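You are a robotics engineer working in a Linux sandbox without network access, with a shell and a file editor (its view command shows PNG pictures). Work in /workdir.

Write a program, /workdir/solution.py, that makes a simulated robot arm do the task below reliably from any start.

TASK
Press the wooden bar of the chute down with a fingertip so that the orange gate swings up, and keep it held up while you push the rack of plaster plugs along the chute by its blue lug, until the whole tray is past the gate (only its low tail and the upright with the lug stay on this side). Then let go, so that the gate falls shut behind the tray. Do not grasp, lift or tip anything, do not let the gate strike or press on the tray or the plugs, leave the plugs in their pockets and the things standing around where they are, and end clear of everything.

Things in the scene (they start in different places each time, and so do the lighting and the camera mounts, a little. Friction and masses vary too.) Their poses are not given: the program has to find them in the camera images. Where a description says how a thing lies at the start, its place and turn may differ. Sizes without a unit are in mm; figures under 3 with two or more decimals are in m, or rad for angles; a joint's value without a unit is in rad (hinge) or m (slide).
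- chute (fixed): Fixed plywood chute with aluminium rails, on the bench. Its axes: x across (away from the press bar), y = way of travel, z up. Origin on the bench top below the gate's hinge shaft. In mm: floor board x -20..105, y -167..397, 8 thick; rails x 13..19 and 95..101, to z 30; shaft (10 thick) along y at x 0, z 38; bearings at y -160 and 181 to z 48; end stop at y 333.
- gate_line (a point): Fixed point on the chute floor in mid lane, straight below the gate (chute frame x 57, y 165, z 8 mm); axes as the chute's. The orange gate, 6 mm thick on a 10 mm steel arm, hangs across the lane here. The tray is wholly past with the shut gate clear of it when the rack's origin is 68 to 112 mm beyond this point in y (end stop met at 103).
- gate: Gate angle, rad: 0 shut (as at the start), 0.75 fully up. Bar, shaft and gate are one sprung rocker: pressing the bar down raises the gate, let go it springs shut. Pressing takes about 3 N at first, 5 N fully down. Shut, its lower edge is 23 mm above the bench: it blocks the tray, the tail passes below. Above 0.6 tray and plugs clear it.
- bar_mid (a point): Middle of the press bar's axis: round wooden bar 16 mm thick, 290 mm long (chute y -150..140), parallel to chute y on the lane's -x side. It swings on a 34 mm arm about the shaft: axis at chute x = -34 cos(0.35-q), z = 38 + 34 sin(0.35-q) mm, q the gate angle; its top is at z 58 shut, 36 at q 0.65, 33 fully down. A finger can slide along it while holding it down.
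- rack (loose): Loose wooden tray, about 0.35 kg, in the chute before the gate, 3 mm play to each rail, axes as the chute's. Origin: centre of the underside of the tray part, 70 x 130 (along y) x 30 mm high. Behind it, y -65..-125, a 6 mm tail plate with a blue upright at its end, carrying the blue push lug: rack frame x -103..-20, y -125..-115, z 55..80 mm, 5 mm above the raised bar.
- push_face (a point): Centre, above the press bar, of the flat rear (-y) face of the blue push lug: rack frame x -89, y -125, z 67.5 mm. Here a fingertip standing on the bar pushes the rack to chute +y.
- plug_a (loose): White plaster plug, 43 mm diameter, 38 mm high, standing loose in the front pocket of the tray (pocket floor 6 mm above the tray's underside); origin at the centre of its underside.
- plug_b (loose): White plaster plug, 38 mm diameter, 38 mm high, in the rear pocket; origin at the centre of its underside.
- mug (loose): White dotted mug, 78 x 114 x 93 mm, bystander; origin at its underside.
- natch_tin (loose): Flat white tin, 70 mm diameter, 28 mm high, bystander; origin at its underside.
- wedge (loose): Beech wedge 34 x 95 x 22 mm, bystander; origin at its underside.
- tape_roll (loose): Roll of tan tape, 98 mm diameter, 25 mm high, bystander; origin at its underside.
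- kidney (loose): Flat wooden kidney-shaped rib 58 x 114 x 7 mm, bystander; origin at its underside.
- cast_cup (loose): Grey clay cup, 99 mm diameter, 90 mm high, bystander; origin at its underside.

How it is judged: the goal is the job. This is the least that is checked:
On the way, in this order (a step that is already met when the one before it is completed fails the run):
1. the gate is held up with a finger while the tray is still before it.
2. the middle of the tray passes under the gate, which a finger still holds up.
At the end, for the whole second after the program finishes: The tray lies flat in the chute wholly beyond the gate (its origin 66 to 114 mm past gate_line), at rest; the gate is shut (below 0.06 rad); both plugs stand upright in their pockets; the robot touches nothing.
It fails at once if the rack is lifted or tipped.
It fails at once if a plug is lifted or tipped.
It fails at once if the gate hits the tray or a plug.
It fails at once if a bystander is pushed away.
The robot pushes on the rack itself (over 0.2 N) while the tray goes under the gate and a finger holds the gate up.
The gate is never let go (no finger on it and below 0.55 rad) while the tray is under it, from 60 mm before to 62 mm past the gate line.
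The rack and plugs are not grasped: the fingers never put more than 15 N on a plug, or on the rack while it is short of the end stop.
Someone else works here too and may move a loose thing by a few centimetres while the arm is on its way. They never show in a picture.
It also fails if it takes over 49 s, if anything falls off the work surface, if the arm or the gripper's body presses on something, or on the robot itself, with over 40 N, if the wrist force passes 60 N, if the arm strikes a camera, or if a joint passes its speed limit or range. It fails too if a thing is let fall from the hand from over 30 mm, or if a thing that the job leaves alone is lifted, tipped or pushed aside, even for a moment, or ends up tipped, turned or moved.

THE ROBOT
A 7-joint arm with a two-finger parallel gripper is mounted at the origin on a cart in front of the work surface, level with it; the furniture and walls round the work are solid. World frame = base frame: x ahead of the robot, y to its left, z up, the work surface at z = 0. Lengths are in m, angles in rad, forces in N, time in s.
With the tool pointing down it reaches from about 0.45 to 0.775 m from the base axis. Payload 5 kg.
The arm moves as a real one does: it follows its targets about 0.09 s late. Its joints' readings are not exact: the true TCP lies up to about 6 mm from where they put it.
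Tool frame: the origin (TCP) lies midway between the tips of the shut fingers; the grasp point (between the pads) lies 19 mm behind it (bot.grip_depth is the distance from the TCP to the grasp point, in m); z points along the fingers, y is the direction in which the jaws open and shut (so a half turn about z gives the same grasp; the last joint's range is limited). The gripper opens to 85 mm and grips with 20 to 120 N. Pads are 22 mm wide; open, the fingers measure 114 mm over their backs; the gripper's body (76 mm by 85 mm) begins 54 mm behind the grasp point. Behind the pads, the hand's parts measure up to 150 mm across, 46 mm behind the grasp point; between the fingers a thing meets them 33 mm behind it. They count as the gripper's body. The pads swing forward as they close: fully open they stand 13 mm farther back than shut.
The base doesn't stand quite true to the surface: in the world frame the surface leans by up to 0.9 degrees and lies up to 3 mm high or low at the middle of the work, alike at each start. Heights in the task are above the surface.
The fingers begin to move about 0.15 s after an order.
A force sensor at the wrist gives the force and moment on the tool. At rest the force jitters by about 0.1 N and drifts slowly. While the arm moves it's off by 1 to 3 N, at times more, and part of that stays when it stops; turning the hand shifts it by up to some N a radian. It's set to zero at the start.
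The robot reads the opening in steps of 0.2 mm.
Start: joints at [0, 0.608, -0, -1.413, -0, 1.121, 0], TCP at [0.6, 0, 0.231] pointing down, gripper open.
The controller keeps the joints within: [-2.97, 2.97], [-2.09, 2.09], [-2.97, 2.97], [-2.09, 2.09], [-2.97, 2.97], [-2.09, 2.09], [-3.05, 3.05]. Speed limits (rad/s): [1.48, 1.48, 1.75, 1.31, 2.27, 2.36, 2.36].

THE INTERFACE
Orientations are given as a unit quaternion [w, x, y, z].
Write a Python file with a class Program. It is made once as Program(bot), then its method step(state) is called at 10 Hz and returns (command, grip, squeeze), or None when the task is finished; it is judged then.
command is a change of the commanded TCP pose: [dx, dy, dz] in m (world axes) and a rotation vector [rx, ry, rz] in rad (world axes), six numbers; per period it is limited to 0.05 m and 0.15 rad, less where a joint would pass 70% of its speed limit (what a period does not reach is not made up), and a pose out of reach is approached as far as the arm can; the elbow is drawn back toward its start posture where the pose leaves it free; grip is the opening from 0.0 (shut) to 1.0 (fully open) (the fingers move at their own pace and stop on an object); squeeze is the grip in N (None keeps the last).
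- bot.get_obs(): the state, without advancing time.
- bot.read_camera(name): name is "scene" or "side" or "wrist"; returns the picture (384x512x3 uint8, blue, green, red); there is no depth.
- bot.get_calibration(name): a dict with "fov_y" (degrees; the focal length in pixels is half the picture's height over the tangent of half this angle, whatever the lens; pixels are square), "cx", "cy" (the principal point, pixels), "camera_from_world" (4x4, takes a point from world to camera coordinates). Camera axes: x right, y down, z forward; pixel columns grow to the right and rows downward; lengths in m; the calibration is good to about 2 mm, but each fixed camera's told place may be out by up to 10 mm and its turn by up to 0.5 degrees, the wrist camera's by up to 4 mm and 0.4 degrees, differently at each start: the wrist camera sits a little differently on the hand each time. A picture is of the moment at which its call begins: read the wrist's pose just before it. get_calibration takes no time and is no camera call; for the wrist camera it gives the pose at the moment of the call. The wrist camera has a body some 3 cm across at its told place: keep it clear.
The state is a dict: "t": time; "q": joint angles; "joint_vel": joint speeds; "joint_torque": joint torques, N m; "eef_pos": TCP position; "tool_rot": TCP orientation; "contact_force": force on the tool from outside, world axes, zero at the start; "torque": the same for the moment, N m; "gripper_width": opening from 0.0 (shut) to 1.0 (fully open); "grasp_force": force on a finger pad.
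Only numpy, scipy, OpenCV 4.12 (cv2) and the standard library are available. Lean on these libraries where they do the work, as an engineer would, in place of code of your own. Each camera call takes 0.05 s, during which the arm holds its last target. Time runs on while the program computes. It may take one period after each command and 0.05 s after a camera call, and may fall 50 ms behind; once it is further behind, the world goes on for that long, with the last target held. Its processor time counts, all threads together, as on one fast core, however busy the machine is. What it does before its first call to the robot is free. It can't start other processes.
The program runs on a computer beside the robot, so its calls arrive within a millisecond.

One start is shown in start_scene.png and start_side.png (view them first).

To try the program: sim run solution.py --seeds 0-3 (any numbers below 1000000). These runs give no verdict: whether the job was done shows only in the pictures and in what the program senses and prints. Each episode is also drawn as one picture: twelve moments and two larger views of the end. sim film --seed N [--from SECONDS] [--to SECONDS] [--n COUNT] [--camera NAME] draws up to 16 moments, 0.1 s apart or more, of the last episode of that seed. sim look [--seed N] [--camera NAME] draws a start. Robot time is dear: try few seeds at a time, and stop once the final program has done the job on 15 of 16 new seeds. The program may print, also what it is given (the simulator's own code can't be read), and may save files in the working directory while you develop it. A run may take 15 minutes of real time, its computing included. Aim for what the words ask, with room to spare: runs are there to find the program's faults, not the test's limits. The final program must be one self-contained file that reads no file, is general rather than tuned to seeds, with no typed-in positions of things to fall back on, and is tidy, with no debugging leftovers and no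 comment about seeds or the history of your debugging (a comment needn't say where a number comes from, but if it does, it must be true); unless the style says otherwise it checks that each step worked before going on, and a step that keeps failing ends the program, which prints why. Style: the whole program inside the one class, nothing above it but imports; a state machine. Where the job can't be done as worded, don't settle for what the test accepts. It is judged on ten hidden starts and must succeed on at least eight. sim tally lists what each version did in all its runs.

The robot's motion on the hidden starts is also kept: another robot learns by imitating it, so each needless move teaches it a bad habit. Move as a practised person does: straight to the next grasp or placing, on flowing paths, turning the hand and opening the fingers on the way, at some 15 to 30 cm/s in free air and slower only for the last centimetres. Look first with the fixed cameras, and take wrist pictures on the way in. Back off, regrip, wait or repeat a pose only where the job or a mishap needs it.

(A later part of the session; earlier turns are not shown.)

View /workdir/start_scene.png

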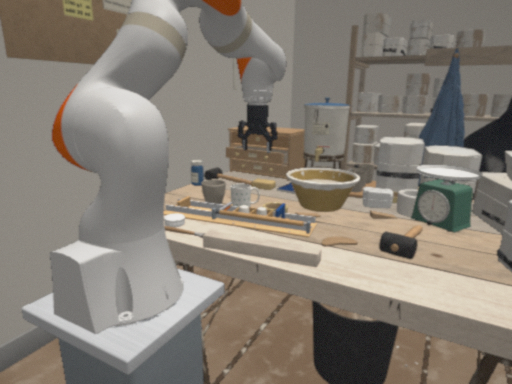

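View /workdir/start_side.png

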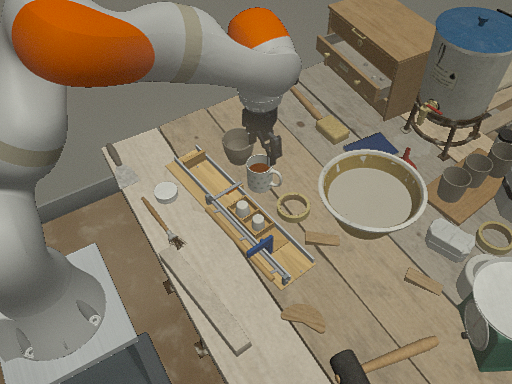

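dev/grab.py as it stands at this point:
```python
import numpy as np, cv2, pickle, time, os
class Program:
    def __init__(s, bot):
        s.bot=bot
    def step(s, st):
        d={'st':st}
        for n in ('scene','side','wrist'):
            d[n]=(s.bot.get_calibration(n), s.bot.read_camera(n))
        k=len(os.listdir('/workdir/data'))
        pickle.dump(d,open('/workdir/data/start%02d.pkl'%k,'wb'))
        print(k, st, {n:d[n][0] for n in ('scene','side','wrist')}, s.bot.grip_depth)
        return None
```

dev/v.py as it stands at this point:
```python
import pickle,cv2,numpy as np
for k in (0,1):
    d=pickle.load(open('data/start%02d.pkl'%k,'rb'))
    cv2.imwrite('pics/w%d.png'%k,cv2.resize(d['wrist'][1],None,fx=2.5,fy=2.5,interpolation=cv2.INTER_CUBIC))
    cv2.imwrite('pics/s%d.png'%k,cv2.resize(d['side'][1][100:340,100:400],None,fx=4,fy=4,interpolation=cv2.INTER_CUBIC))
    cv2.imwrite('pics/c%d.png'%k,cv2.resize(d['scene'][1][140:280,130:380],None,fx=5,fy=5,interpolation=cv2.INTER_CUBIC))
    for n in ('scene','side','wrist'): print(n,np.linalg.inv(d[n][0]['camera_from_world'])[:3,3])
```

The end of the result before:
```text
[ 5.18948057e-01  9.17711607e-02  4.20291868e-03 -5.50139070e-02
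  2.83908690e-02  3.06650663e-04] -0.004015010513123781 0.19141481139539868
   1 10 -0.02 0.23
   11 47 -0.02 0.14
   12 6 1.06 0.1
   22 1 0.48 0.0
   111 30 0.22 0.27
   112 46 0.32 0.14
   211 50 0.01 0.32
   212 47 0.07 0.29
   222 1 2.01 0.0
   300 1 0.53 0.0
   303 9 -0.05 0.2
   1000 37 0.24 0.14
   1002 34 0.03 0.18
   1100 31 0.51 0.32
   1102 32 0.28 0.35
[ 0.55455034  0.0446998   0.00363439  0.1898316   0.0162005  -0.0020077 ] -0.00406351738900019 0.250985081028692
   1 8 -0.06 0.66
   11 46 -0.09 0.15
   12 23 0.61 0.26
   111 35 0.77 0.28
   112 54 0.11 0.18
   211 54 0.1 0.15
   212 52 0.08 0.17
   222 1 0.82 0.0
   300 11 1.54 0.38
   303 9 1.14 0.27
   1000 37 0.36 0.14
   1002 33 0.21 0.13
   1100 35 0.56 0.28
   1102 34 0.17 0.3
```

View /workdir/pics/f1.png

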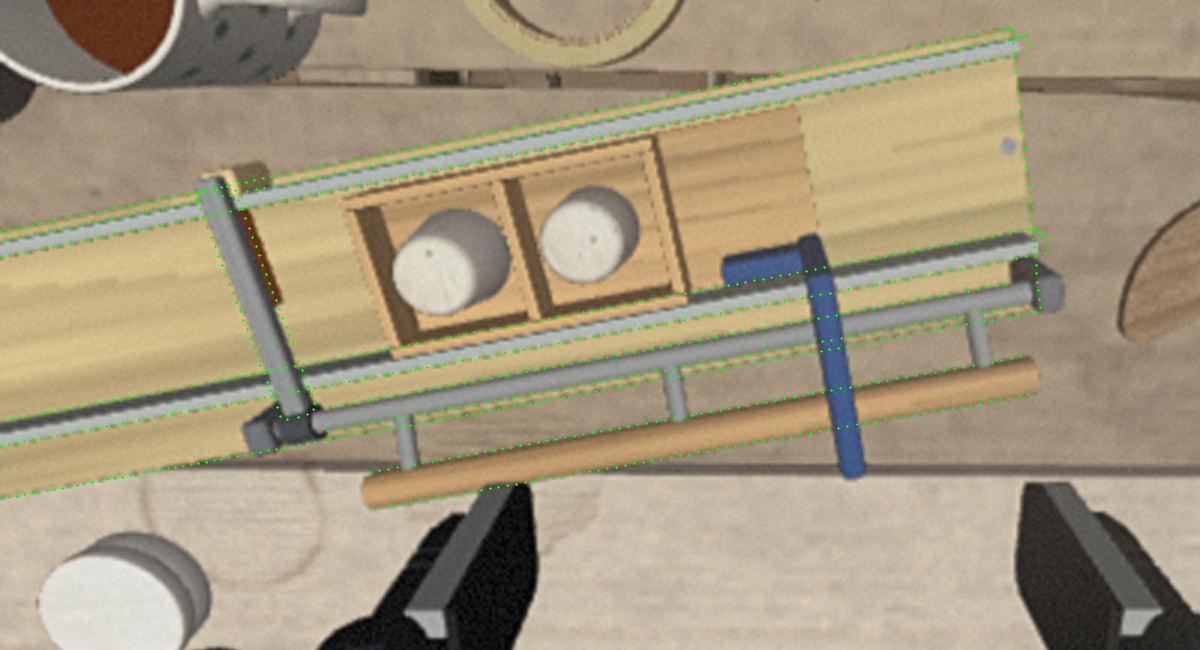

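```bash
cd /workdir; cat > solution.py <<'E'
import itertools

import cv2
import numpy as np
from scipy.spatial.transform import Rotation


class Program:
    """Hold the chute's gate up with the shut fingertips and push the rack through."""

    # Chute frame, m.
    SHAFT_Z = 0.038
    GATE_Y = 0.165
    GATE_UP = 0.75
    BAR_Y = (-0.150, 0.140)
    BAR_RADIUS = 0.008
    LUG_TOP = 0.088
    LUG_TO_RACK = 0.125
    BOXES = [((-0.020, 0.105), (-0.167, 0.397), (0.000, 0.008), 1),
             ((0.013, 0.019), (-0.160, 0.390), (0.008, 0.030), -1),
             ((0.095, 0.101), (-0.160, 0.390), (0.008, 0.030), -1)]
    ARM = ((0.008, 0.105), (0.160, 0.170), (0.033, 0.043), -1)
    LENS_K1 = 0.0

    FINGER_X = -0.035
    FINGER_HALF = 0.0195
    LANDING_GAP = 0.028
    PAST_GATE = 0.087
    HOLD_FORCE = 9.0
    DT = 0.1

    def __init__(self, bot):
        cv2.setNumThreads(1)
        self.bot = bot
        self.state = self.look
        self.tick = 0
        self.cmd = None
        self.cmd_rot = None
        self.vel = np.zeros(3)
        self.spin = 0.0
        self.est = np.zeros(12)
        self.cov = None
        self.lug = None
        self.gate = 0.0

    def step(self, obs):
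        self.obs = obs
        if self.cmd is None:
            self.cmd = np.array(obs["eef_pos"])
            self.cmd_rot = Rotation.from_quat(obs["tool_rot"], scalar_first=True)
        move = None
        while move is None and self.state is not None:
            self.tick += 1
            move = self.state()
        if move is None:
            return None
        self.cmd = self.cmd + move[:3]
        self.cmd_rot = Rotation.from_rotvec(move[3:]) * self.cmd_rot
        return move, 0.0, 40.0

    def enter(self, state):
        self.state, self.tick = state, 0

    def stop(self, why):
        print("stopped:", why)
        self.state = None

    # ---- states

    def look(self):
        if not self.find_chute(self.view("side")):
            return self.stop("no chute")
        view = self.view("wrist")
        self.search(view, np.arange(-.03, .031, .002), np.arange(-.03, .031, .004), np.radians(np.arange(-1.5, 1.6, .75)))
        self.cov = np.diag(np.square([.02, .02, .005, .012, .012, .03] + [.0025] * 3 + [.004] * 3))
        self.track(view, (6, 4, 2.5))
        self.enter(self.approach)

    def approach(self):
        if self.tick % 3 == 0:
            self.track(self.view("wrist"), (5, 3))
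        at = self.to_chute(self.cmd)
        goal = np.array([self.FINGER_X, max(self.lug - self.FINGER_HALF - self.LANDING_GAP, self.BAR_Y[0] + 0.012)])
        err = goal - at[:2]
        dist = np.linalg.norm(err)
        turn = (self.hand_rot() * self.cmd_rot.inv()).as_rotvec()
        angle = np.linalg.norm(turn)
        self.spin = min(self.spin + 0.5, 1.4, self.braking(angle, 4.0))
        top = self.bar_axis(0.0)[1] + self.BAR_RADIUS
        floor = top + min(3.0 * dist, 0.05) + 0.04 * angle
        v = np.r_[err / max(dist, 1e-9) * min(0.2, self.braking(dist, 0.3)),
                  -min(0.18, 0.04 * (dist < 0.003) + self.braking(max(at[2] - floor, 0), 0.3))]
        if at[2] < top + 0.004 and dist < 0.003 and angle < 0.02:
            self.zero = np.array(self.obs["contact_force"])
            return self.enter(self.press)
        return self.drive(v, turn / max(angle, 1e-9) * self.spin)

    def press(self):
        at = self.to_chute(self.cmd)
        bottom = self.bar_axis(self.GATE_UP)[1] + self.BAR_RADIUS
        if self.force()[2] > self.HOLD_FORCE:
            self.gate = self.GATE_UP
            return self.enter(self.push)
        if at[2] < bottom - 0.008:
            return self.stop("missed")
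        return self.drive(np.array([0, 0, -0.04 if at[2] > bottom + 0.008 else -0.005]))

    def push(self):
        if self.tick % 5 == 1:
            self.track(self.view("wrist"), (5, 3))
        at = self.to_chute(self.cmd)
        left = self.GATE_Y + self.PAST_GATE - self.LUG_TO_RACK - self.FINGER_HALF - at[1]
        if left < 0.0005:
            return self.enter(self.release)
        vz = np.clip((self.force()[2] - self.HOLD_FORCE) * 0.0003, -0.003, 0.003)
        return self.drive(np.array([np.clip((self.FINGER_X - at[0]) * 2, -.005, .005), min(0.06, self.braking(left, 0.2)), vz]))

    def release(self):
        at = self.to_chute(self.cmd)
        left = 0.14 - at[2]
        if left < 0.001:
            self.gate = 0.0
            self.track(self.view("wrist"), (5, 3))
            return self.stop("done")
        return self.drive(np.array([0, -0.03 * (self.tick < 4), 0 if self.tick < 3 else min(0.06 if at[2] < .06 else 0.2, self.braking(left, 0.4))]))

    # ---- motion

    def braking(self, dist, decel):
        h = decel * self.DT / 2
        return min(np.sqrt(h * h + 2 * decel * dist) - h, dist / self.DT)

    def drive(self, v, spin=np.zeros(3)):
        dv = v - self.vel
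        self.vel = self.vel + dv * min(1.0, 0.08 / max(np.linalg.norm(dv), 1e-9))
        return np.r_[self.axes(self.est) @ self.vel, spin] * self.DT

    def hand_rot(self):
        return Rotation.from_euler("z", self.est[5]) * Rotation.from_matrix([[0, 1, 0], [1, 0, 0], [0, 0, -1]])

    def force(self):
        return (np.array(self.obs["contact_force"]) - self.zero) @ self.axes(self.est)

    # ---- geometry

    @staticmethod
    def axes(est):
        return Rotation.from_euler("xyz", est[3:6]).as_matrix()

    def to_chute(self, point):
        return (point - self.est[:3]) @ self.axes(self.est)

    def bar_axis(self, gate):
        return -0.034 * np.cos(0.35 - gate), self.SHAFT_Z + 0.034 * np.sin(0.35 - gate)

    def camera_from_chute(self, view, est):
        rot, shift = view["pose"][:3, :3], view["pose"][:3, 3]
        mount = cv2.Rodrigues(est[9:12])[0]
        return mount @ rot @ self.axes(est), mount @ (rot @ est[:3] + shift) + est[6:9]

    def pixels(self, view, cam):
        ray = cam[..., :2] / np.maximum(cam[..., 2:], 0.01)
        if view["k1"]:
            ray = ray * (1 + view["k1"] * np.minimum((ray ** 2).sum(-1, keepdims=True), 2.0))
        return ray * view["focal"] + view["centre"]

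    def project(self, view, est, points):
        rot, shift = self.camera_from_chute(view, est)
        return self.pixels(view, points @ rot.T + shift)

    # ---- vision

    def view(self, name):
        cal = self.bot.get_calibration(name)
        image = self.bot.read_camera(name).astype(np.float32)
        light = image.sum(2)
        warm = cv2.GaussianBlur((image[..., 2] - image[..., 0]) / (light + 40), (0, 0), 0.8)
        return {"warm": warm, "light": cv2.GaussianBlur(light, (0, 0), 0.8), "pose": np.array(cal["camera_from_world"]),
                "focal": image.shape[0] / 2 / np.tan(np.radians(cal["fov_y"]) / 2),
                "centre": np.array([cal["cx"], cal["cy"]]), "k1": self.LENS_K1 if name == "wrist" else 0.0}

    @staticmethod
    def sample(image, uv, outside=0.0):
        uv = uv.astype(np.float32)
        return cv2.remap(image, uv, None, cv2.INTER_LINEAR, borderMode=cv2.BORDER_CONSTANT, borderValue=outside)

    def pattern(self):
        def line(a, b, n, weight):
            return np.c_[np.linspace(a, b, n), np.full(n, weight)]
        bar_x, bar_z = self.bar_axis(0.0)
        lines = [line((x, -.15, z), (x, end, z), 16, w) for x, z, end, w in (
            (.016, .024, .3, -1), (.098, .024, .3, -1), (0, .038, .15, -1),
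            (bar_x, bar_z, .135, 1), (.033, .012, .3, 1), (.083, .012, .3, 1))]
        lines += [line((.025, y, .038), (.09, y, .038), 6, w) for y, w in ((.165, -2), (.14, 1), (.19, 1))]
        return np.vstack(lines)

    def scores(self, view, origins, yaws):
        pattern = self.pattern()
        rot = view["pose"][:3, :3]
        turned = Rotation.from_euler("z", yaws[:, None]).as_matrix()
        cam = pattern[:, :3] @ (rot @ turned).transpose(0, 2, 1) + (origins @ rot.T + view["pose"][:3, 3])[:, None]
        warm = np.clip(self.sample(view["warm"], self.pixels(view, cam), 0.1), 0.0, 0.22)
        return warm @ pattern[:, 3] / np.abs(pattern[:, 3]).sum() * 2

    def search(self, view, across, along, turns, pivot=np.zeros(3)):
        dx, dy, yaws = (g.ravel() for g in np.meshgrid(across, along, self.est[5] + turns))
        centre = self.est[:3] + self.axes(self.est) @ pivot
        origins = centre + Rotation.from_euler("z", yaws[:, None]).apply(np.c_[dx, dy, 0 * dx] - pivot)
        scores = self.scores(view, origins, yaws)
        best = scores.argmax()
        self.est[:3], self.est[5] = origins[best], yaws[best]
        return scores[best]

    def find_chute(self, view):
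        count, _, stats, centres = cv2.connectedComponentsWithStats(
            ((view["warm"] < -0.06) & (view["light"] > 60)).astype(np.uint8))
        world = np.linalg.inv(view["pose"])
        pivot = np.array([0.005, -0.07, 0.07])
        found = []
        for area, centre in zip(stats[1:, cv2.CC_STAT_AREA], centres[1:]):
            ray = world[:3, :3] @ np.r_[(centre - view["centre"]) / view["focal"], 1]
            depth = (pivot[2] - world[2, 3]) / ray[2]
            spot = world[:3, 3] + depth * ray
            size = area * (depth / view["focal"]) ** 2
            if depth < 0 or not 0.35 < np.hypot(*spot[:2]) < 0.85 or not 4e-4 < size < 6e-3:
                continue
            self.est = np.r_[spot - pivot, np.zeros(9)]
            self.search(view, np.arange(-.015, .016, .003), [0.0], np.radians(np.arange(-180, 180, 1.5)), pivot)
            score = self.search(view, np.arange(-.006, .007, .002), np.arange(-.08, .081, .004), np.radians(np.arange(-1.5, 1.6, .5)), pivot)
            found.append((score, self.est.copy(), self.to_chute(spot)[1] - 0.005))
        if not found:
            return False
        self.score, self.est, self.lug = max(found, key=lambda f: f[0])
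        return self.score > 0.03

    def outline(self, eye):
        """Rows of (point, tangent, inward direction, sign) along the model's silhouette from eye."""
        rows = []

        def edge(a, b, inward, sign):
            a, b = np.array(a), np.array(b)
            n = int(np.linalg.norm(b - a) / 0.006)
            points = a + (np.arange(n)[:, None] + 0.5) / max(n, 1) * (b - a)
            rows.append(np.c_[points, np.tile(np.r_[(b - a) / np.linalg.norm(b - a), inward, sign], (n, 1))])

        for *limits, sign in self.BOXES + ([self.ARM] if self.gate == 0 else []):
            limits = np.array(limits)
            for along, i, j in itertools.product((0, 1), (0, 1), (0, 1)):
                u, v = 1 - along, 2
                if ((eye[u] > limits[u, i]) == i) != ((eye[v] > limits[v, j]) == j):
                    ends, inward = np.zeros((2, 3)), np.zeros(3)
                    ends[:, along], ends[:, u], ends[:, v] = limits[along], limits[u, i], limits[v, j]
                    inward[[u, v]] = 1 - 2 * i, 1 - 2 * j
                    edge(*ends, inward, sign)
        for (x, z), radius, sign in (((0, self.SHAFT_Z), 0.005, -1), (self.bar_axis(self.gate), self.BAR_RADIUS, 1)):
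            towards = np.arctan2(eye[2] - z, eye[0] - x)
            aside = np.arccos(radius / np.hypot(eye[2] - z, eye[0] - x))
            for a in (towards - aside, towards + aside):
                out = np.array([np.cos(a), 0, np.sin(a)])
                edge(*[[x, y, z] + radius * out for y in self.BAR_Y], -out, sign)
        return np.vstack(rows)

    def edges(self, view, reach):
        rot, shift = self.camera_from_chute(view, self.est)
        rows = self.outline(-shift @ rot)
        points, sign = rows[:, :3], rows[:, 9]
        uv = self.project(view, self.est, points)
        along = self.project(view, self.est, points + 1e-3 * rows[:, 3:6]) - uv
        inward = self.project(view, self.est, points + 1e-3 * rows[:, 6:9]) - uv
        normal = along[:, ::-1] * [1, -1] / np.linalg.norm(along, axis=1, keepdims=True)
        normal *= np.sign((normal * inward).sum(1))[:, None]
        offsets = np.arange(-reach - 1, reach + 1.01, 0.5)
        grid = uv[:, None] + offsets[:, None] * normal[:, None]
        profile = self.sample(view["warm"], grid)
        rise = (profile[:, 2:] - profile[:, :-2]) * sign[:, None]
        k = rise[:, 1:-1].argmax(1) + 1
        a, b, c = (rise[np.arange(len(k)), k + d] for d in (-1, 0, 1))
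        good = (b > 0.012) & (b > a) & (b > c) & (self.sample(view["light"], grid).min(1) > 110)
        offset = offsets[k + 1] + 0.25 * (a - c) / np.minimum(a - 2 * b + c, -1e-9)
        return points[good], normal[good], (uv + offset[:, None] * normal)[good]

    def track(self, view, reaches):
        prior = self.est.copy()
        info = np.linalg.inv(self.cov + np.diag(np.square([3e-4] * 3 + [5e-4] * 3 + [0] * 6)))
        for reach in reaches:
            points, normal, seen = self.edges(view, reach)

            def misfit(est):
                return ((self.project(view, est, points) - seen) * normal).sum(1)
            res = misfit(self.est)
            jac = np.stack([misfit(self.est + d) - res for d in np.eye(12) * 1e-6], 1) / 1e-6
            change = np.zeros(12)
            for scale in (reach, reach / 2, reach / 4, reach / 4):
                weight = 1 / (1 + ((res + jac @ change) / scale) ** 2) ** 2 / 2.5 ** 2
                hessian = info + jac.T @ (weight[:, None] * jac)
                change = np.linalg.solve(hessian, info @ (prior - self.est) - jac.T @ (weight * res))
            self.est = self.est + change
        self.cov = np.linalg.inv(hessian)
        self.inliers = int((np.abs(res + jac @ change) < 1).sum())
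        self.find_lug(view)

    def find_lug(self, view):
        ys = np.arange(-0.16, 0.16, 0.001)
        body = np.array(list(itertools.product(np.linspace(-0.04, 0.022, 12), (0.001, 0.009), (0.065, 0.086))))
        uv = self.project(view, self.est, body + ys[:, None, None] * [0, 1, 0])
        blue = ((self.sample(view["warm"], uv) < -0.08) & (self.sample(view["light"], uv) > 50)).mean(1)
        self.blue = blue.max()
        if blue.max() > 0.4:
            self.lug = ys[blue > 0.93 * blue.max()].mean()
E
cat > dev/wrap.txt <<'E'

import pickle, time, os
Base = Program
class Tap:
    def __init__(s, bot, log): s.b=bot; s.log=log; s.grip_depth=bot.grip_depth
    def get_obs(s): return s.b.get_obs()
    def get_calibration(s,n): return s.b.get_calibration(n)
    def read_camera(s,n):
        c=s.b.get_calibration(n); o=s.b.get_obs(); im=s.b.read_camera(n); s.log['pics'].append((n,c,im,o,len(s.log['steps']))); return im
class Program(Base):
    def __init__(s, bot):
        s.log={'pics':[],'steps':[]}
        Base.__init__(s, Tap(bot,s.log))
    def step(s, o):
        t=time.process_time()
        r=Base.step(s,o)
        s.log['steps'].append(dict(o=o,state=s.state.__name__ if s.state else None,cmd=s.cmd.copy(),est=s.est.copy(),lug=s.lug,cpu=time.process_time()-t,
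            extra={k:v for k,v in s.__dict__.items() if isinstance(v,(int,float,np.floating))}))
        if r is None:
            for n in ('scene','side'): s.bot.read_camera(n)
            k=len([f for f in os.listdir('/workdir/data') if f.startswith('run')])
            pickle.dump(s.log,open('/workdir/data/run%03d.pkl'%k,'wb')); print('log',k)
        return r
E
cat > dev/off.py <<'E'
import sys,pickle,cv2,numpy as np,time
sys.path.insert(0,'/workdir')
from solution import Program
np.set_printoptions(precision=4,suppress=True,linewidth=200)
d0=pickle.load(open('data/start00.pkl','rb'))
class B:
    def __init__(s,d): s.d=d
    def get_calibration(s,n): return s.d[n][0]
    def read_camera(s,n): return s.d[n][1]
for k in range(2):
    d=pickle.load(open('data/start%02d.pkl'%k,'rb'))
    p=Program(B(d));t=time.process_time();p.find_chute(p.view('side'));print('side',p.est[:6],p.lug,p.score,time.process_time()-t)
    t=time.process_time();p.step(d['st']);print(p.est,p.lug,p.inliers,p.blue,time.process_time()-t)
for k in range(2,14):
    d={n:(d0[n][0],cv2.imread(f'looks/{n}_{k}.png')) for n in ('side','wrist')}
    p=Program(B(d));p.step(d0['st']);print(k,p.est[:6],round(p.lug,4),round(p.score,3),p.inliers,p.blue)
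E
OMP_NUM_THREADS=1 python3 dev/off.py
```

```text
side [ 0.5131  0.0884  0.      0.      0.     -0.0436] -0.07910471443862378 0.13231613606524964 0.161155712
[ 0.5194  0.0915  0.0021 -0.001   0.0056 -0.0546 -0.      0.0001 -0.0005 -0.0008 -0.     -0.    ] -0.08099999999999993 493 1.0 0.17512092599999995
side [0.5571 0.0295 0.     0.     0.     0.192 ] -0.07097382039350494 0.13403053684160113 0.11079331899999989
[ 0.5548  0.0443  0.0016 -0.0019  0.0031  0.1903 -0.      0.0001 -0.0004 -0.0004  0.0002  0.0001] -0.07299999999999993 590 0.875 0.19019399399999992
2 [ 0.5251 -0.0565  0.0012 -0.0087  0.0044 -0.1914] -0.0586 0.125 629 0.625
3 [ 0.5015 -0.0196  0.0021 -0.0035  0.0078  0.0274] -0.074 0.131 578 0.9583333333333334
4 [ 0.5407 -0.0248 -0.0006 -0.006   0.0048  0.0543] -0.0686 0.119 602 0.75
5 [ 0.5919  0.0199  0.0005 -0.0051 -0.0034 -0.1063] -0.076 0.133 615 0.8958333333333334
6 [ 0.5586 -0.049   0.0038 -0.005   0.0016 -0.0623] -0.0685 0.136 659 0.7916666666666666
7 [ 0.5682  0.0347  0.0022 -0.0062  0.0022 -0.1258] -0.056 0.129 594 1.0
8 [ 0.5351  0.0474  0.0017 -0.0063  0.0041  0.1147] -0.074 0.119 553 1.0
9 [ 0.5743 -0.041   0.0026 -0.0059 -0.0018 -0.0155] -0.068 0.113 661 0.75
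10 [ 0.5063 -0.1355 -0.0002 -0.0029  0.0055 -0.1791] -0.056 0.111 642 0.9791666666666666
11 [ 0.4976  0.0038  0.0001 -0.0072  0.0087 -0.218 ] -0.0385 0.116 539 0.8333333333333334
12 [ 0.4855 -0.0358  0.0031 -0.0045  0.0046 -0.1517] -0.076 0.138 590 0.5
13 [ 0.5965  0.0252  0.0027 -0.0062 -0.0071 -0.115 ] -0.054 0.145 607 0.75
```

```bash
cd /workdir; cat > dev/rep.py <<'E'
import sys,pickle,cv2,numpy as np
sys.path.insert(0,'/workdir')
from scipy.spatial.transform import Rotation as R
np.set_printoptions(precision=1,suppress=True,linewidth=220,floatmode='fixed')
k=int(sys.argv[1]);L=pickle.load(open('data/run%03d.pkl'%k,'rb'))
pi={p[4] for p in L['pics']}
for i,s in enumerate(L['steps']):
    e=s['est'];A=R.from_euler('xyz',e[3:6]).as_matrix();o=s['o']
    print('%5.2f %-8s'%(o['t'],s['state']),'tcp',(o['eef_pos']-e[:3])@A*1e3,'cmd',(s['cmd']-e[:3])@A*1e3,'F',o['contact_force']@A,'w%.2f'%o['gripper_width'],
      *(['cpu%.2f'%s['cpu'],'lug%.1f'%(s['lug']*1e3),e[:3]*1e3,np.degrees(e[3:6]),e[6:9]*1e3,np.degrees(e[9:12]),s['extra'].get('inliers')] if i in pi else []))
ims=[p[2] for p in L['pics'] if p[0]=='wrist']
ims=[ims[i] for i in np.unique(np.linspace(0,len(ims)-1,12).astype(int))]
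while len(ims)%3: ims.append(ims[0]*0)
cv2.imwrite('pics/wr.png',np.vstack([np.hstack(ims[i:i+3]) for i in range(0,len(ims),3)]))
E
cat solution.py dev/wrap.txt > dev/try.py; sim run dev/try.py --seeds 0; python3 dev/rep.py 0
```

View /workdir/pics/wr.png

```text
seed 0: ran (11.35 s)
  peaks (forces smoothed over 0.04 s; joint_speed as a share of its limit): {'wrist_N': 20.72, 'joint_speed': 0.57}
  printed:
    stopped: done
    log 0
seed 0 drawn, picture: /workdir/pics/film_3_0.png
1 run
 0.00 approach tcp [ 84.1 -87.3 229.6] cmd [ 78.5 -89.2 224.3] F [0.0 0.0 0.0] w1.00 cpu0.31 lug-81.0 [519.4  91.5   2.1] [-0.1  0.3 -3.1] [-0.0  0.1 -0.5] [-0.0 -0.0 -0.0] 494
 0.20 approach tcp [ 82.4 -87.8 227.9] cmd [ 67.1 -93.2 213.8] F [-0.1  0.8  0.3] w1.00
 0.30 approach tcp [ 74.5 -90.4 221.4] cmd [ 48.6 -99.4 198.7] F [0.2 0.3 1.2] w0.94 cpu0.05 lug-81.0 [519.6  91.5   2.2] [-0.1  0.5 -3.1] [ 0.0  0.2 -0.5] [-0.1 -0.0 -0.0] 479
 0.45 approach tcp [ 61.1 -95.2 209.2] cmd [  29.7 -106.0  184.3] F [2.2 0.9 2.3] w0.69
 0.55 approach tcp [  44.3 -101.1  195.2] cmd [  11.9 -112.1  171.6] F [-0.1  0.6 -1.4] w0.51
 0.65 approach tcp [  25.3 -109.3  180.9] cmd [  -3.5 -118.7  160.2] F [-1.0  1.1 -0.1] w0.33 cpu0.06 lug-81.5 [520.6  93.1   2.6] [-0.1  0.3 -3.1] [ 1.3  1.1 -0.3] [-0.1  0.1  0.0] 449
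 0.80 approach tcp [   7.2 -115.4  167.9] cmd [ -15.6 -122.6  150.6] F [0.3 0.7 0.5] w0.06
 0.90 approach tcp [  -6.0 -119.7  158.0] cmd [ -24.8 -125.7  142.1] F [-1.3 -0.7 -0.4] w0.00
 1.00 approach tcp [ -17.6 -123.0  148.9] cmd [ -31.2 -127.9  130.2] F [-1.1 -0.1 -0.9] w0.00 cpu0.04 lug-82.0 [521.1  92.7   2.4] [-0.1  0.2 -3.1] [ 1.0  1.3 -0.2] [-0.1  0.0  0.0] 302
 1.15 approach tcp [ -26.6 -126.1  138.7] cmd [ -34.6 -129.3  115.3] F [0.2 0.0 1.1] w0.00
 1.25 approach tcp [ -31.6 -128.3  126.4] cmd [ -35.0 -129.5   97.3] F [-1.5 -0.6  0.5] w0.00
 1.35 approach tcp [ -34.6 -129.3  110.9] cmd [ -35.0 -129.5   80.6] F [-1.7 -0.2 -0.7] w0.00 cpu0.05 lug-82.0 [521.3  92.5   2.3] [-0.1  0.3 -3.1] [ 0.9  1.5 -0.1] [-0.1  0.0  0.0] 228
 1.50 approach tcp [ -35.1 -129.5   92.3] cmd [ -35.0 -129.5   66.7] F [-0.9  0.4  1.5] w0.00
 1.60 approach tcp [ -34.9 -129.6   77.6] cmd [ -35.0 -129.5   56.7] F [-1.0  0.2 -0.4] w0.00
 1.70 press    tcp [ -35.3 -129.5   64.7] cmd [ -35.3 -129.4   52.7] F [-1.2 -0.8 -0.7] w0.00 cpu0.07 lug-82.0 [521.6  92.4   2.2] [-0.1  0.3 -3.1] [ 1.0  1.7 -0.1] [-0.1 -0.0  0.0] 103
 1.85 press    tcp [ -35.5 -129.5   55.6] cmd [ -35.3 -129.4   48.7] F [-9.0 -0.3  7.6] w-0.00
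 1.95 press    tcp [ -35.7 -129.5   51.7] cmd [ -35.3 -129.4   44.7] F [-5.5 -0.2  5.3] w-0.00
 2.05 press    tcp [ -35.7 -129.5   47.8] cmd [ -35.3 -129.4   40.7] F [-5.2 -0.6  4.7] w-0.00
 2.15 press    tcp [ -35.6 -129.5   43.8] cmd [ -35.3 -129.4   40.2] F [-5.7 -0.2  4.1] w-0.00
 2.25 press    tcp [ -35.7 -129.5   40.9] cmd [ -35.3 -129.4   39.7] F [-5.3 -0.5  3.7] w-0.00
 2.35 press    tcp [ -35.6 -129.5   40.1] cmd [ -35.3 -129.4   39.2] F [-4.9 -0.7  4.0] w-0.00
 2.45 press    tcp [ -35.6 -129.5   39.6] cmd [ -35.3 -129.4   38.7] F [-5.1 -0.1  3.8] w-0.00
 2.55 press    tcp [ -35.6 -129.4   39.1] cmd [ -35.3 -129.4   38.2] F [-4.8 -0.5  3.8] w-0.00
 2.65 press    tcp [ -35.6 -129.4   38.6] cmd [ -35.3 -129.4   37.7] F [-4.6 -0.2  3.9] w-0.00
 2.75 press    tcp [ -35.6 -129.4   38.1] cmd [ -35.3 -129.4   37.2] F [-5.3 -0.1  3.7] w-0.00
 2.85 press    tcp [ -35.6 -129.4   37.6] cmd [ -35.3 -129.4   36.7] F [-5.3 -0.4  4.0] w-0.00
 2.95 press    tcp [ -35.6 -129.4   37.1] cmd [ -35.3 -129.4   36.2] F [-5.0  0.1  4.0] w-0.00
 3.05 press    tcp [ -35.6 -129.4   36.6] cmd [ -35.3 -129.4   35.7] F [-4.7  0.1  4.0] w-0.00
 3.15 press    tcp [ -35.6 -129.4   36.1] cmd [ -35.3 -129.4   35.2] F [-4.6  0.0  3.5] w-0.00
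 3.25 press    tcp [ -35.6 -129.4   35.6] cmd [ -35.3 -129.4   34.7] F [-4.5  0.1  4.3] w-0.00
 3.35 press    tcp [ -35.6 -129.4   35.1] cmd [ -35.3 -129.4   34.2] F [-4.6  0.1  4.4] w-0.00
 3.45 press    tcp [ -35.6 -129.4   34.6] cmd [ -35.3 -129.4   33.7] F [-4.7  0.3  4.2] w-0.00
 3.55 press    tcp [ -35.5 -129.4   34.1] cmd [ -35.3 -129.4   33.2] F [-4.4  0.3  4.3] w-0.00
 3.65 press    tcp [ -35.5 -129.4   33.6] cmd [ -35.3 -129.4   32.7] F [-4.3  0.5  4.1] w-0.00
 3.75 press    tcp [ -35.5 -129.4   33.1] cmd [ -35.3 -129.4   32.2] F [-3.7  0.6  3.8] w-0.00
 3.85 press    tcp [ -35.4 -129.4   32.6] cmd [ -35.3 -129.4   31.7] F [-3.5  0.4  4.4] w-0.00
 3.95 press    tcp [ -35.4 -129.4   32.1] cmd [ -35.3 -129.4   31.2] F [-3.1  0.6  4.5] w-0.00
 4.05 push     tcp [ -35.5 -129.3   31.7] cmd [ -35.4 -123.4   31.2] F [-3.4  0.7  9.0] w-0.00 cpu0.05 lug-82.0 [521.8  92.3   2.2] [-0.1  0.3 -3.1] [ 1.2  1.8 -0.0] [-0.1 -0.0 -0.0] 66
 4.20 push     tcp [ -35.4 -128.2   31.4] cmd [ -35.3 -117.4   31.4] F [ -3.2 -17.3  15.3] w-0.00
 4.30 push     tcp [ -35.1 -122.9   31.5] cmd [ -35.2 -111.4   31.5] F [ -1.3 -12.5  11.6] w-0.00
 4.40 push     tcp [ -35.1 -116.7   31.6] cmd [ -35.2 -105.4   31.5] F [-1.8 -8.8  8.3] w-0.00
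 4.50 push     tcp [ -35.0 -110.5   31.7] cmd [-35.2 -99.4  31.5] F [-1.0 -7.9  7.1] w-0.00
 4.60 push     tcp [ -35.0 -104.5   31.8] cmd [-35.2 -93.4  31.6] F [-0.9 -7.7  7.3] w-0.00 cpu0.04 lug-82.0 [521.9  92.3   2.1] [-0.1  0.3 -3.1] [1.2 1.9 0.0] [-0.1 -0.0 -0.0] 75
 4.75 push     tcp [-35.0 -98.2  31.7] cmd [-35.1 -87.4  31.5] F [-1.3 -9.8  8.1] w-0.00
 4.85 push     tcp [-35.0 -92.6  31.7] cmd [-35.1 -81.4  31.5] F [ -1.4 -10.8   7.7] w-0.00
 4.95 push     tcp [-35.0 -86.7  31.7] cmd [-35.1 -75.4  31.5] F [ -1.5 -10.4   7.9] w-0.00
 5.05 push     tcp [-35.0 -80.7  31.7] cmd [-35.1 -69.4  31.5] F [ -1.7 -10.9   8.2] w-0.00
 5.15 push     tcp [-35.0 -74.7  31.7] cmd [-35.1 -63.4  31.5] F [ -2.7 -11.0   7.6] w-0.00 cpu0.05 lug-61.5 [522.0  92.4   2.1] [-0.1  0.3 -3.1] [1.1 1.9 0.0] [-0.1 -0.0 -0.0] 94
 5.30 push     tcp [-35.0 -68.3  31.6] cmd [-35.1 -57.4  31.5] F [ -1.3 -11.6   8.1] w-0.00
 5.40 push     tcp [-35.0 -62.7  31.6] cmd [-35.1 -51.4  31.5] F [ -2.1 -10.5   7.6] w-0.00
 5.50 push     tcp [-35.0 -56.7  31.6] cmd [-35.1 -45.4  31.5] F [ -2.2 -11.1   8.0] w-0.00
 5.60 push     tcp [-35.0 -50.7  31.6] cmd [-35.0 -39.4  31.5] F [ -2.1 -10.9   8.5] w-0.00
 5.70 push     tcp [-34.9 -44.7  31.6] cmd [-35.0 -33.4  31.5] F [ -1.8 -10.8   8.1] w-0.00 cpu0.04 lug-31.5 [522.0  92.4   2.1] [-0.1  0.3 -3.1] [1.1 1.9 0.0] [-0.1 -0.0 -0.0] 83
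 5.85 push     tcp [-34.9 -38.3  31.6] cmd [-35.0 -27.4  31.5] F [ -1.6 -11.4   8.1] w-0.00
 5.95 push     tcp [-34.9 -32.7  31.6] cmd [-35.0 -21.4  31.5] F [ -1.1 -10.4   7.9] w-0.00
 6.05 push     tcp [-34.9 -26.7  31.6] cmd [-35.0 -15.4  31.4] F [ -1.9 -10.3   7.9] w-0.00
 6.15 push     tcp [-34.9 -20.7  31.6] cmd [-35.0  -9.4  31.4] F [ -1.6 -10.1   8.1] w-0.00
 6.25 push     tcp [-34.8 -14.7  31.6] cmd [-34.9  -3.4  31.4] F [ -2.2 -10.3   7.8] w-0.00 cpu0.05 lug-1.5 [521.9  92.4   2.1] [-0.1  0.3 -3.1] [1.1 1.9 0.0] [-0.1 -0.0 -0.0] 81
 6.40 push     tcp [-34.9  -8.3  31.6] cmd [-34.9   2.6  31.4] F [ -1.9 -11.5   8.0] w-0.00
 6.50 push     tcp [-34.9  -2.7  31.6] cmd [-35.0   8.6  31.4] F [ -2.3 -10.4   7.7] w-0.00
 6.60 push     tcp [-34.9   3.3  31.5] cmd [-35.0  14.6  31.4] F [ -1.8 -10.7   8.0] w-0.00
 6.70 push     tcp [-34.9   9.3  31.5] cmd [-35.0  20.6  31.4] F [ -1.0 -10.2   8.3] w-0.00
 6.80 push     tcp [-34.8  15.3  31.5] cmd [-34.9  26.6  31.4] F [ -2.1 -10.3   7.9] w-0.00 cpu0.05 lug28.5 [521.8  92.4   2.1] [-0.1  0.3 -3.1] [1.2 1.9 0.0] [-0.1 -0.0  0.0] 80
 6.95 push     tcp [-34.8  21.7  31.5] cmd [-34.9  32.6  31.4] F [ -2.1 -11.4   8.6] w-0.00
 7.05 push     tcp [-34.8  27.3  31.5] cmd [-34.9  38.6  31.4] F [ -1.6 -10.5   7.9] w-0.00
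 7.15 push     tcp [-34.8  33.3  31.5] cmd [-34.9  44.6  31.4] F [-1.5 -9.7  7.8] w-0.00
 7.25 push     tcp [-34.9  39.3  31.5] cmd [-35.0  50.6  31.4] F [ -1.6 -10.1   6.7] w-0.00
 7.35 push     tcp [-34.8  45.3  31.6] cmd [-34.9  56.6  31.4] F [ -1.2 -10.4   8.8] w-0.00 cpu0.05 lug58.5 [521.7  92.4   2.0] [-0.1  0.3 -3.1] [1.2 1.9 0.0] [-0.1 -0.1  0.0] 83
 7.50 push     tcp [-34.8  51.6  31.5] cmd [-34.9  62.6  31.5] F [ -1.4 -11.8   9.0] w-0.00
 7.60 push     tcp [-34.8  57.3  31.5] cmd [-34.9  68.6  31.4] F [ -1.2 -10.1   7.2] w-0.00
 7.70 push     tcp [-34.8  63.3  31.5] cmd [-34.9  74.6  31.4] F [ -1.3 -10.0   7.1] w-0.00
 7.80 push     tcp [-34.8  69.3  31.5] cmd [-35.0  80.6  31.4] F [ -1.2 -10.4   8.5] w-0.00
 7.90 push     tcp [-34.8  75.3  31.6] cmd [-34.9  86.6  31.5] F [ -1.5 -10.4   8.9] w-0.00 cpu0.06 lug88.5 [521.7  92.4   1.9] [-0.1  0.2 -3.1] [1.2 1.9 0.0] [-0.1 -0.1  0.0] 74
 8.05 push     tcp [-34.8  81.6  31.6] cmd [-34.9  92.6  31.5] F [ -1.4 -11.2   8.3] w-0.00
 8.15 push     tcp [-34.8  87.3  31.6] cmd [-35.0  98.6  31.5] F [ -1.8 -10.4   7.8] w-0.00
 8.25 push     tcp [-34.8  93.3  31.6] cmd [-35.0 103.6  31.5] F [ -1.4 -10.9   8.1] w-0.00
 8.35 push     tcp [-34.9  99.0  31.6] cmd [-35.0 106.7  31.5] F [ -1.7 -11.0   8.5] w-0.00
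 8.45 push     tcp [-34.8 103.5  31.7] cmd [-35.0 107.5  31.6] F [-1.4 -9.7  8.2] w-0.00 cpu0.03 lug116.5 [521.7  92.4   1.9] [-0.1  0.2 -3.1] [1.3 1.9 0.0] [-0.1 -0.1  0.0] 67
 8.60 release  tcp [-34.9 106.2  31.7] cmd [-35.0 104.5  31.6] F [ -1.1 -10.5   8.0] w-0.00
 8.70 release  tcp [-34.8 106.1  31.7] cmd [-35.0 101.5  31.6] F [-1.5  0.6  6.0] w-0.00
 8.80 release  tcp [-34.8 104.2  31.8] cmd [-35.0  98.5  37.6] F [-0.9  4.1  4.3] w-0.00
 8.90 release  tcp [-34.9 101.1  33.6] cmd [-35.0  98.5  43.6] F [-1.7  2.3  2.0] w-0.00
 9.00 release  tcp [-34.9  98.9  39.1] cmd [-35.0  98.5  49.6] F [-1.1  1.0  2.5] w-0.00
 9.10 release  tcp [-34.8  98.6  45.1] cmd [-35.0  98.5  55.6] F [-0.2 -0.4  1.2] w0.00
 9.20 release  tcp [-34.8  98.5  51.0] cmd [-35.0  98.5  61.6] F [-0.2 -1.1  0.6] w0.00
 9.30 release  tcp [-34.9  98.5  57.0] cmd [-35.0  98.5  75.6] F [-0.7 -0.8 -0.3] w0.00
 9.40 release  tcp [-35.1  98.4  65.5] cmd [-35.0  98.5  95.6] F [-1.8 -1.0 -0.8] w0.00
 9.50 release  tcp [-35.0  98.5  80.7] cmd [-35.0  98.5 112.5] F [-1.6 -0.5 -1.1] w0.00
 9.60 release  tcp [-34.8  98.5  99.2] cmd [-35.0  98.5 125.5] F [-0.0 -1.3  1.2] w0.00
 9.70 release  tcp [-34.8  98.6 115.2] cmd [-35.0  98.5 134.4] F [-0.9 -0.5  0.2] w0.00
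 9.80 release  tcp [-34.8  98.6 127.2] cmd [-35.0  98.5 139.4] F [-0.9 -0.4  0.6] w0.00
 9.90 None     tcp [-33.6  99.1 135.4] cmd [-33.8  99.0 139.5] F [-1.6 -0.4  0.3] w0.00 cpu0.05 lug120.5 [520.8  91.8   1.9] [-0.1  0.1 -3.1] [ 2.0  1.7 -0.1] [-0.1 -0.2  0.0] 207
```

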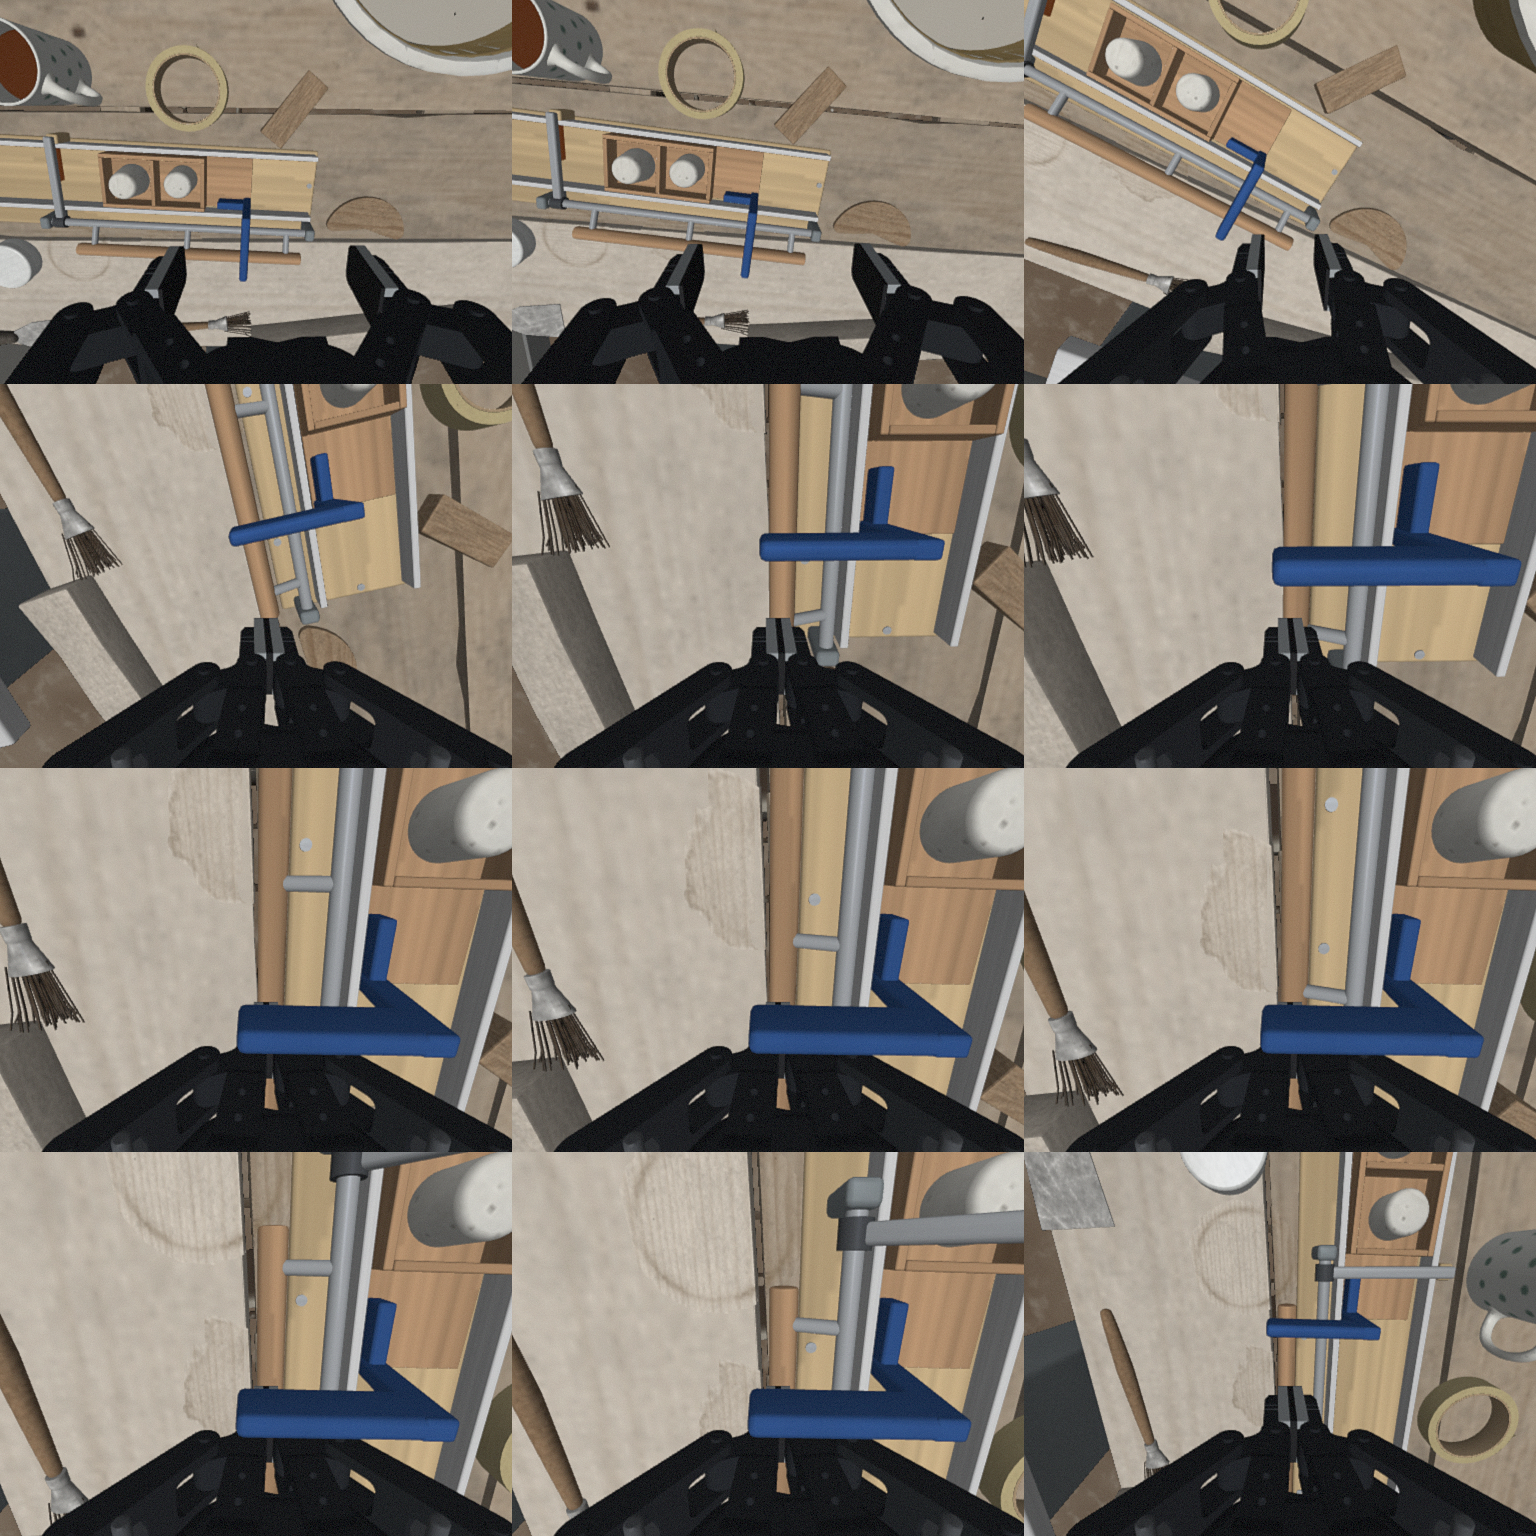

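View /workdir/pics/film_3_0.png

```bash
cd /workdir; cat > dev/k1.py <<'E'
import sys,pickle,cv2,numpy as np
sys.path.insert(0,'/workdir')
from solution import Program
from scipy.optimize import least_squares
from scipy.spatial.transform import Rotation as R
np.set_printoptions(precision=3,suppress=True,linewidth=200)
L=pickle.load(open('data/run000.pkl','rb'))
class B:
    def get_calibration(s,n): return s.c
    def read_camera(s,n): return s.im
b=B();p=Program(b);D=[]
for n,c,im,o,i in L['pics']:
    if n!='wrist':continue
    b.c,b.im=c,im;v=p.view(n);p.est=L['steps'][i]['est'].copy();p.gate=L['steps'][i]['extra']['gate']
    if 1.6<o['t']<4.1: continue
    D.append((v,*p.edges(v,3)))
def f(x):
    out=[]
    for v,P,n,m in D:
        v['k1']=x[12];out.append(((p.project(v,x[:12],P)-m)*n).sum(1))
    return np.r_[np.concatenate(out),x[6:9]/.0025,x[9:12]/.004]
r=least_squares(f,np.r_[p.est,1e-3],loss='cauchy',f_scale=.5,x_scale=.01);print(r.x*1e3,np.median(abs(r.fun)))
# fingers
tiles=[]
for k in (0,1):
    d=pickle.load(open('data/start%02d.pkl'%k,'rb'));b.c,b.im=d['wrist'];v=p.view('wrist');o=d['st']
    Rt=R.from_quat(o['tool_rot'],scalar_first=True).as_matrix()
    big=cv2.resize(b.im,None,fx=5,fy=5,interpolation=cv2.INTER_CUBIC)
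    for s in (-1,1):
        P=np.array([[.011,s*.0505,-.013],[.011,s*.0425,-.013],[-.011,s*.0425,-.013],[-.011,s*.0425,-.05]])@Rt.T+o['eef_pos']
        uv=p.project(v,np.zeros(12),P);cv2.polylines(big,[np.round(uv*5+2).astype(np.int32)],False,(0,255,0))
    tiles.append(big[1150:1600,650:2050])
cv2.imwrite('pics/fing.png',np.vstack(tiles))
E
python3 dev/k1.py
```

View /workdir/pics/fing.png

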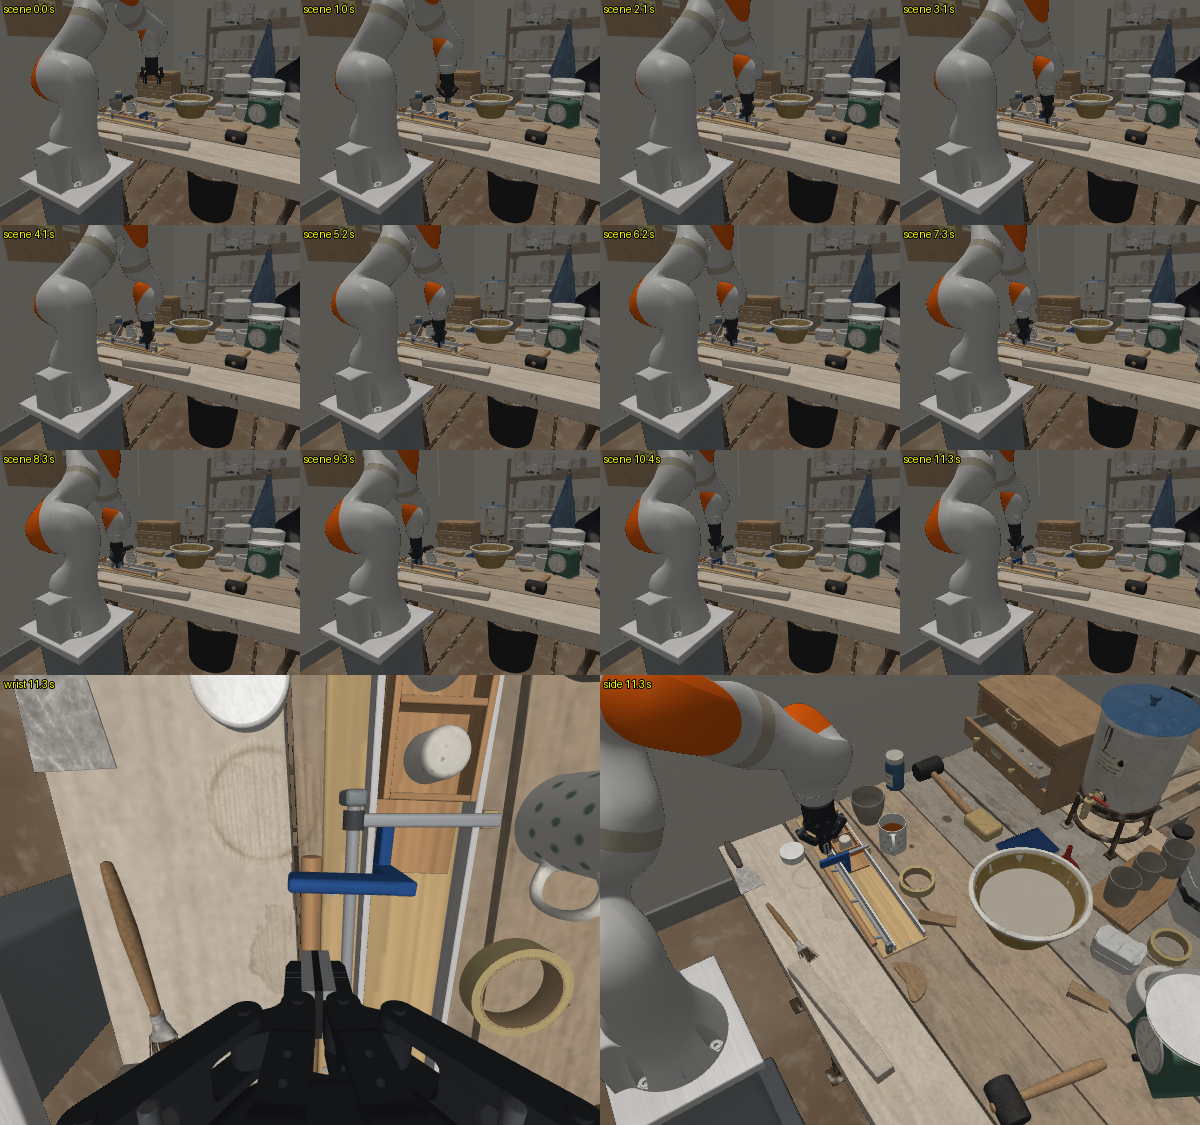

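```text
[521.549  91.567   3.234  -2.533 -10.4   -51.497   3.37   -0.098  -0.138  -4.825 -10.906   1.475 -11.95 ] 0.3429898846603522
```

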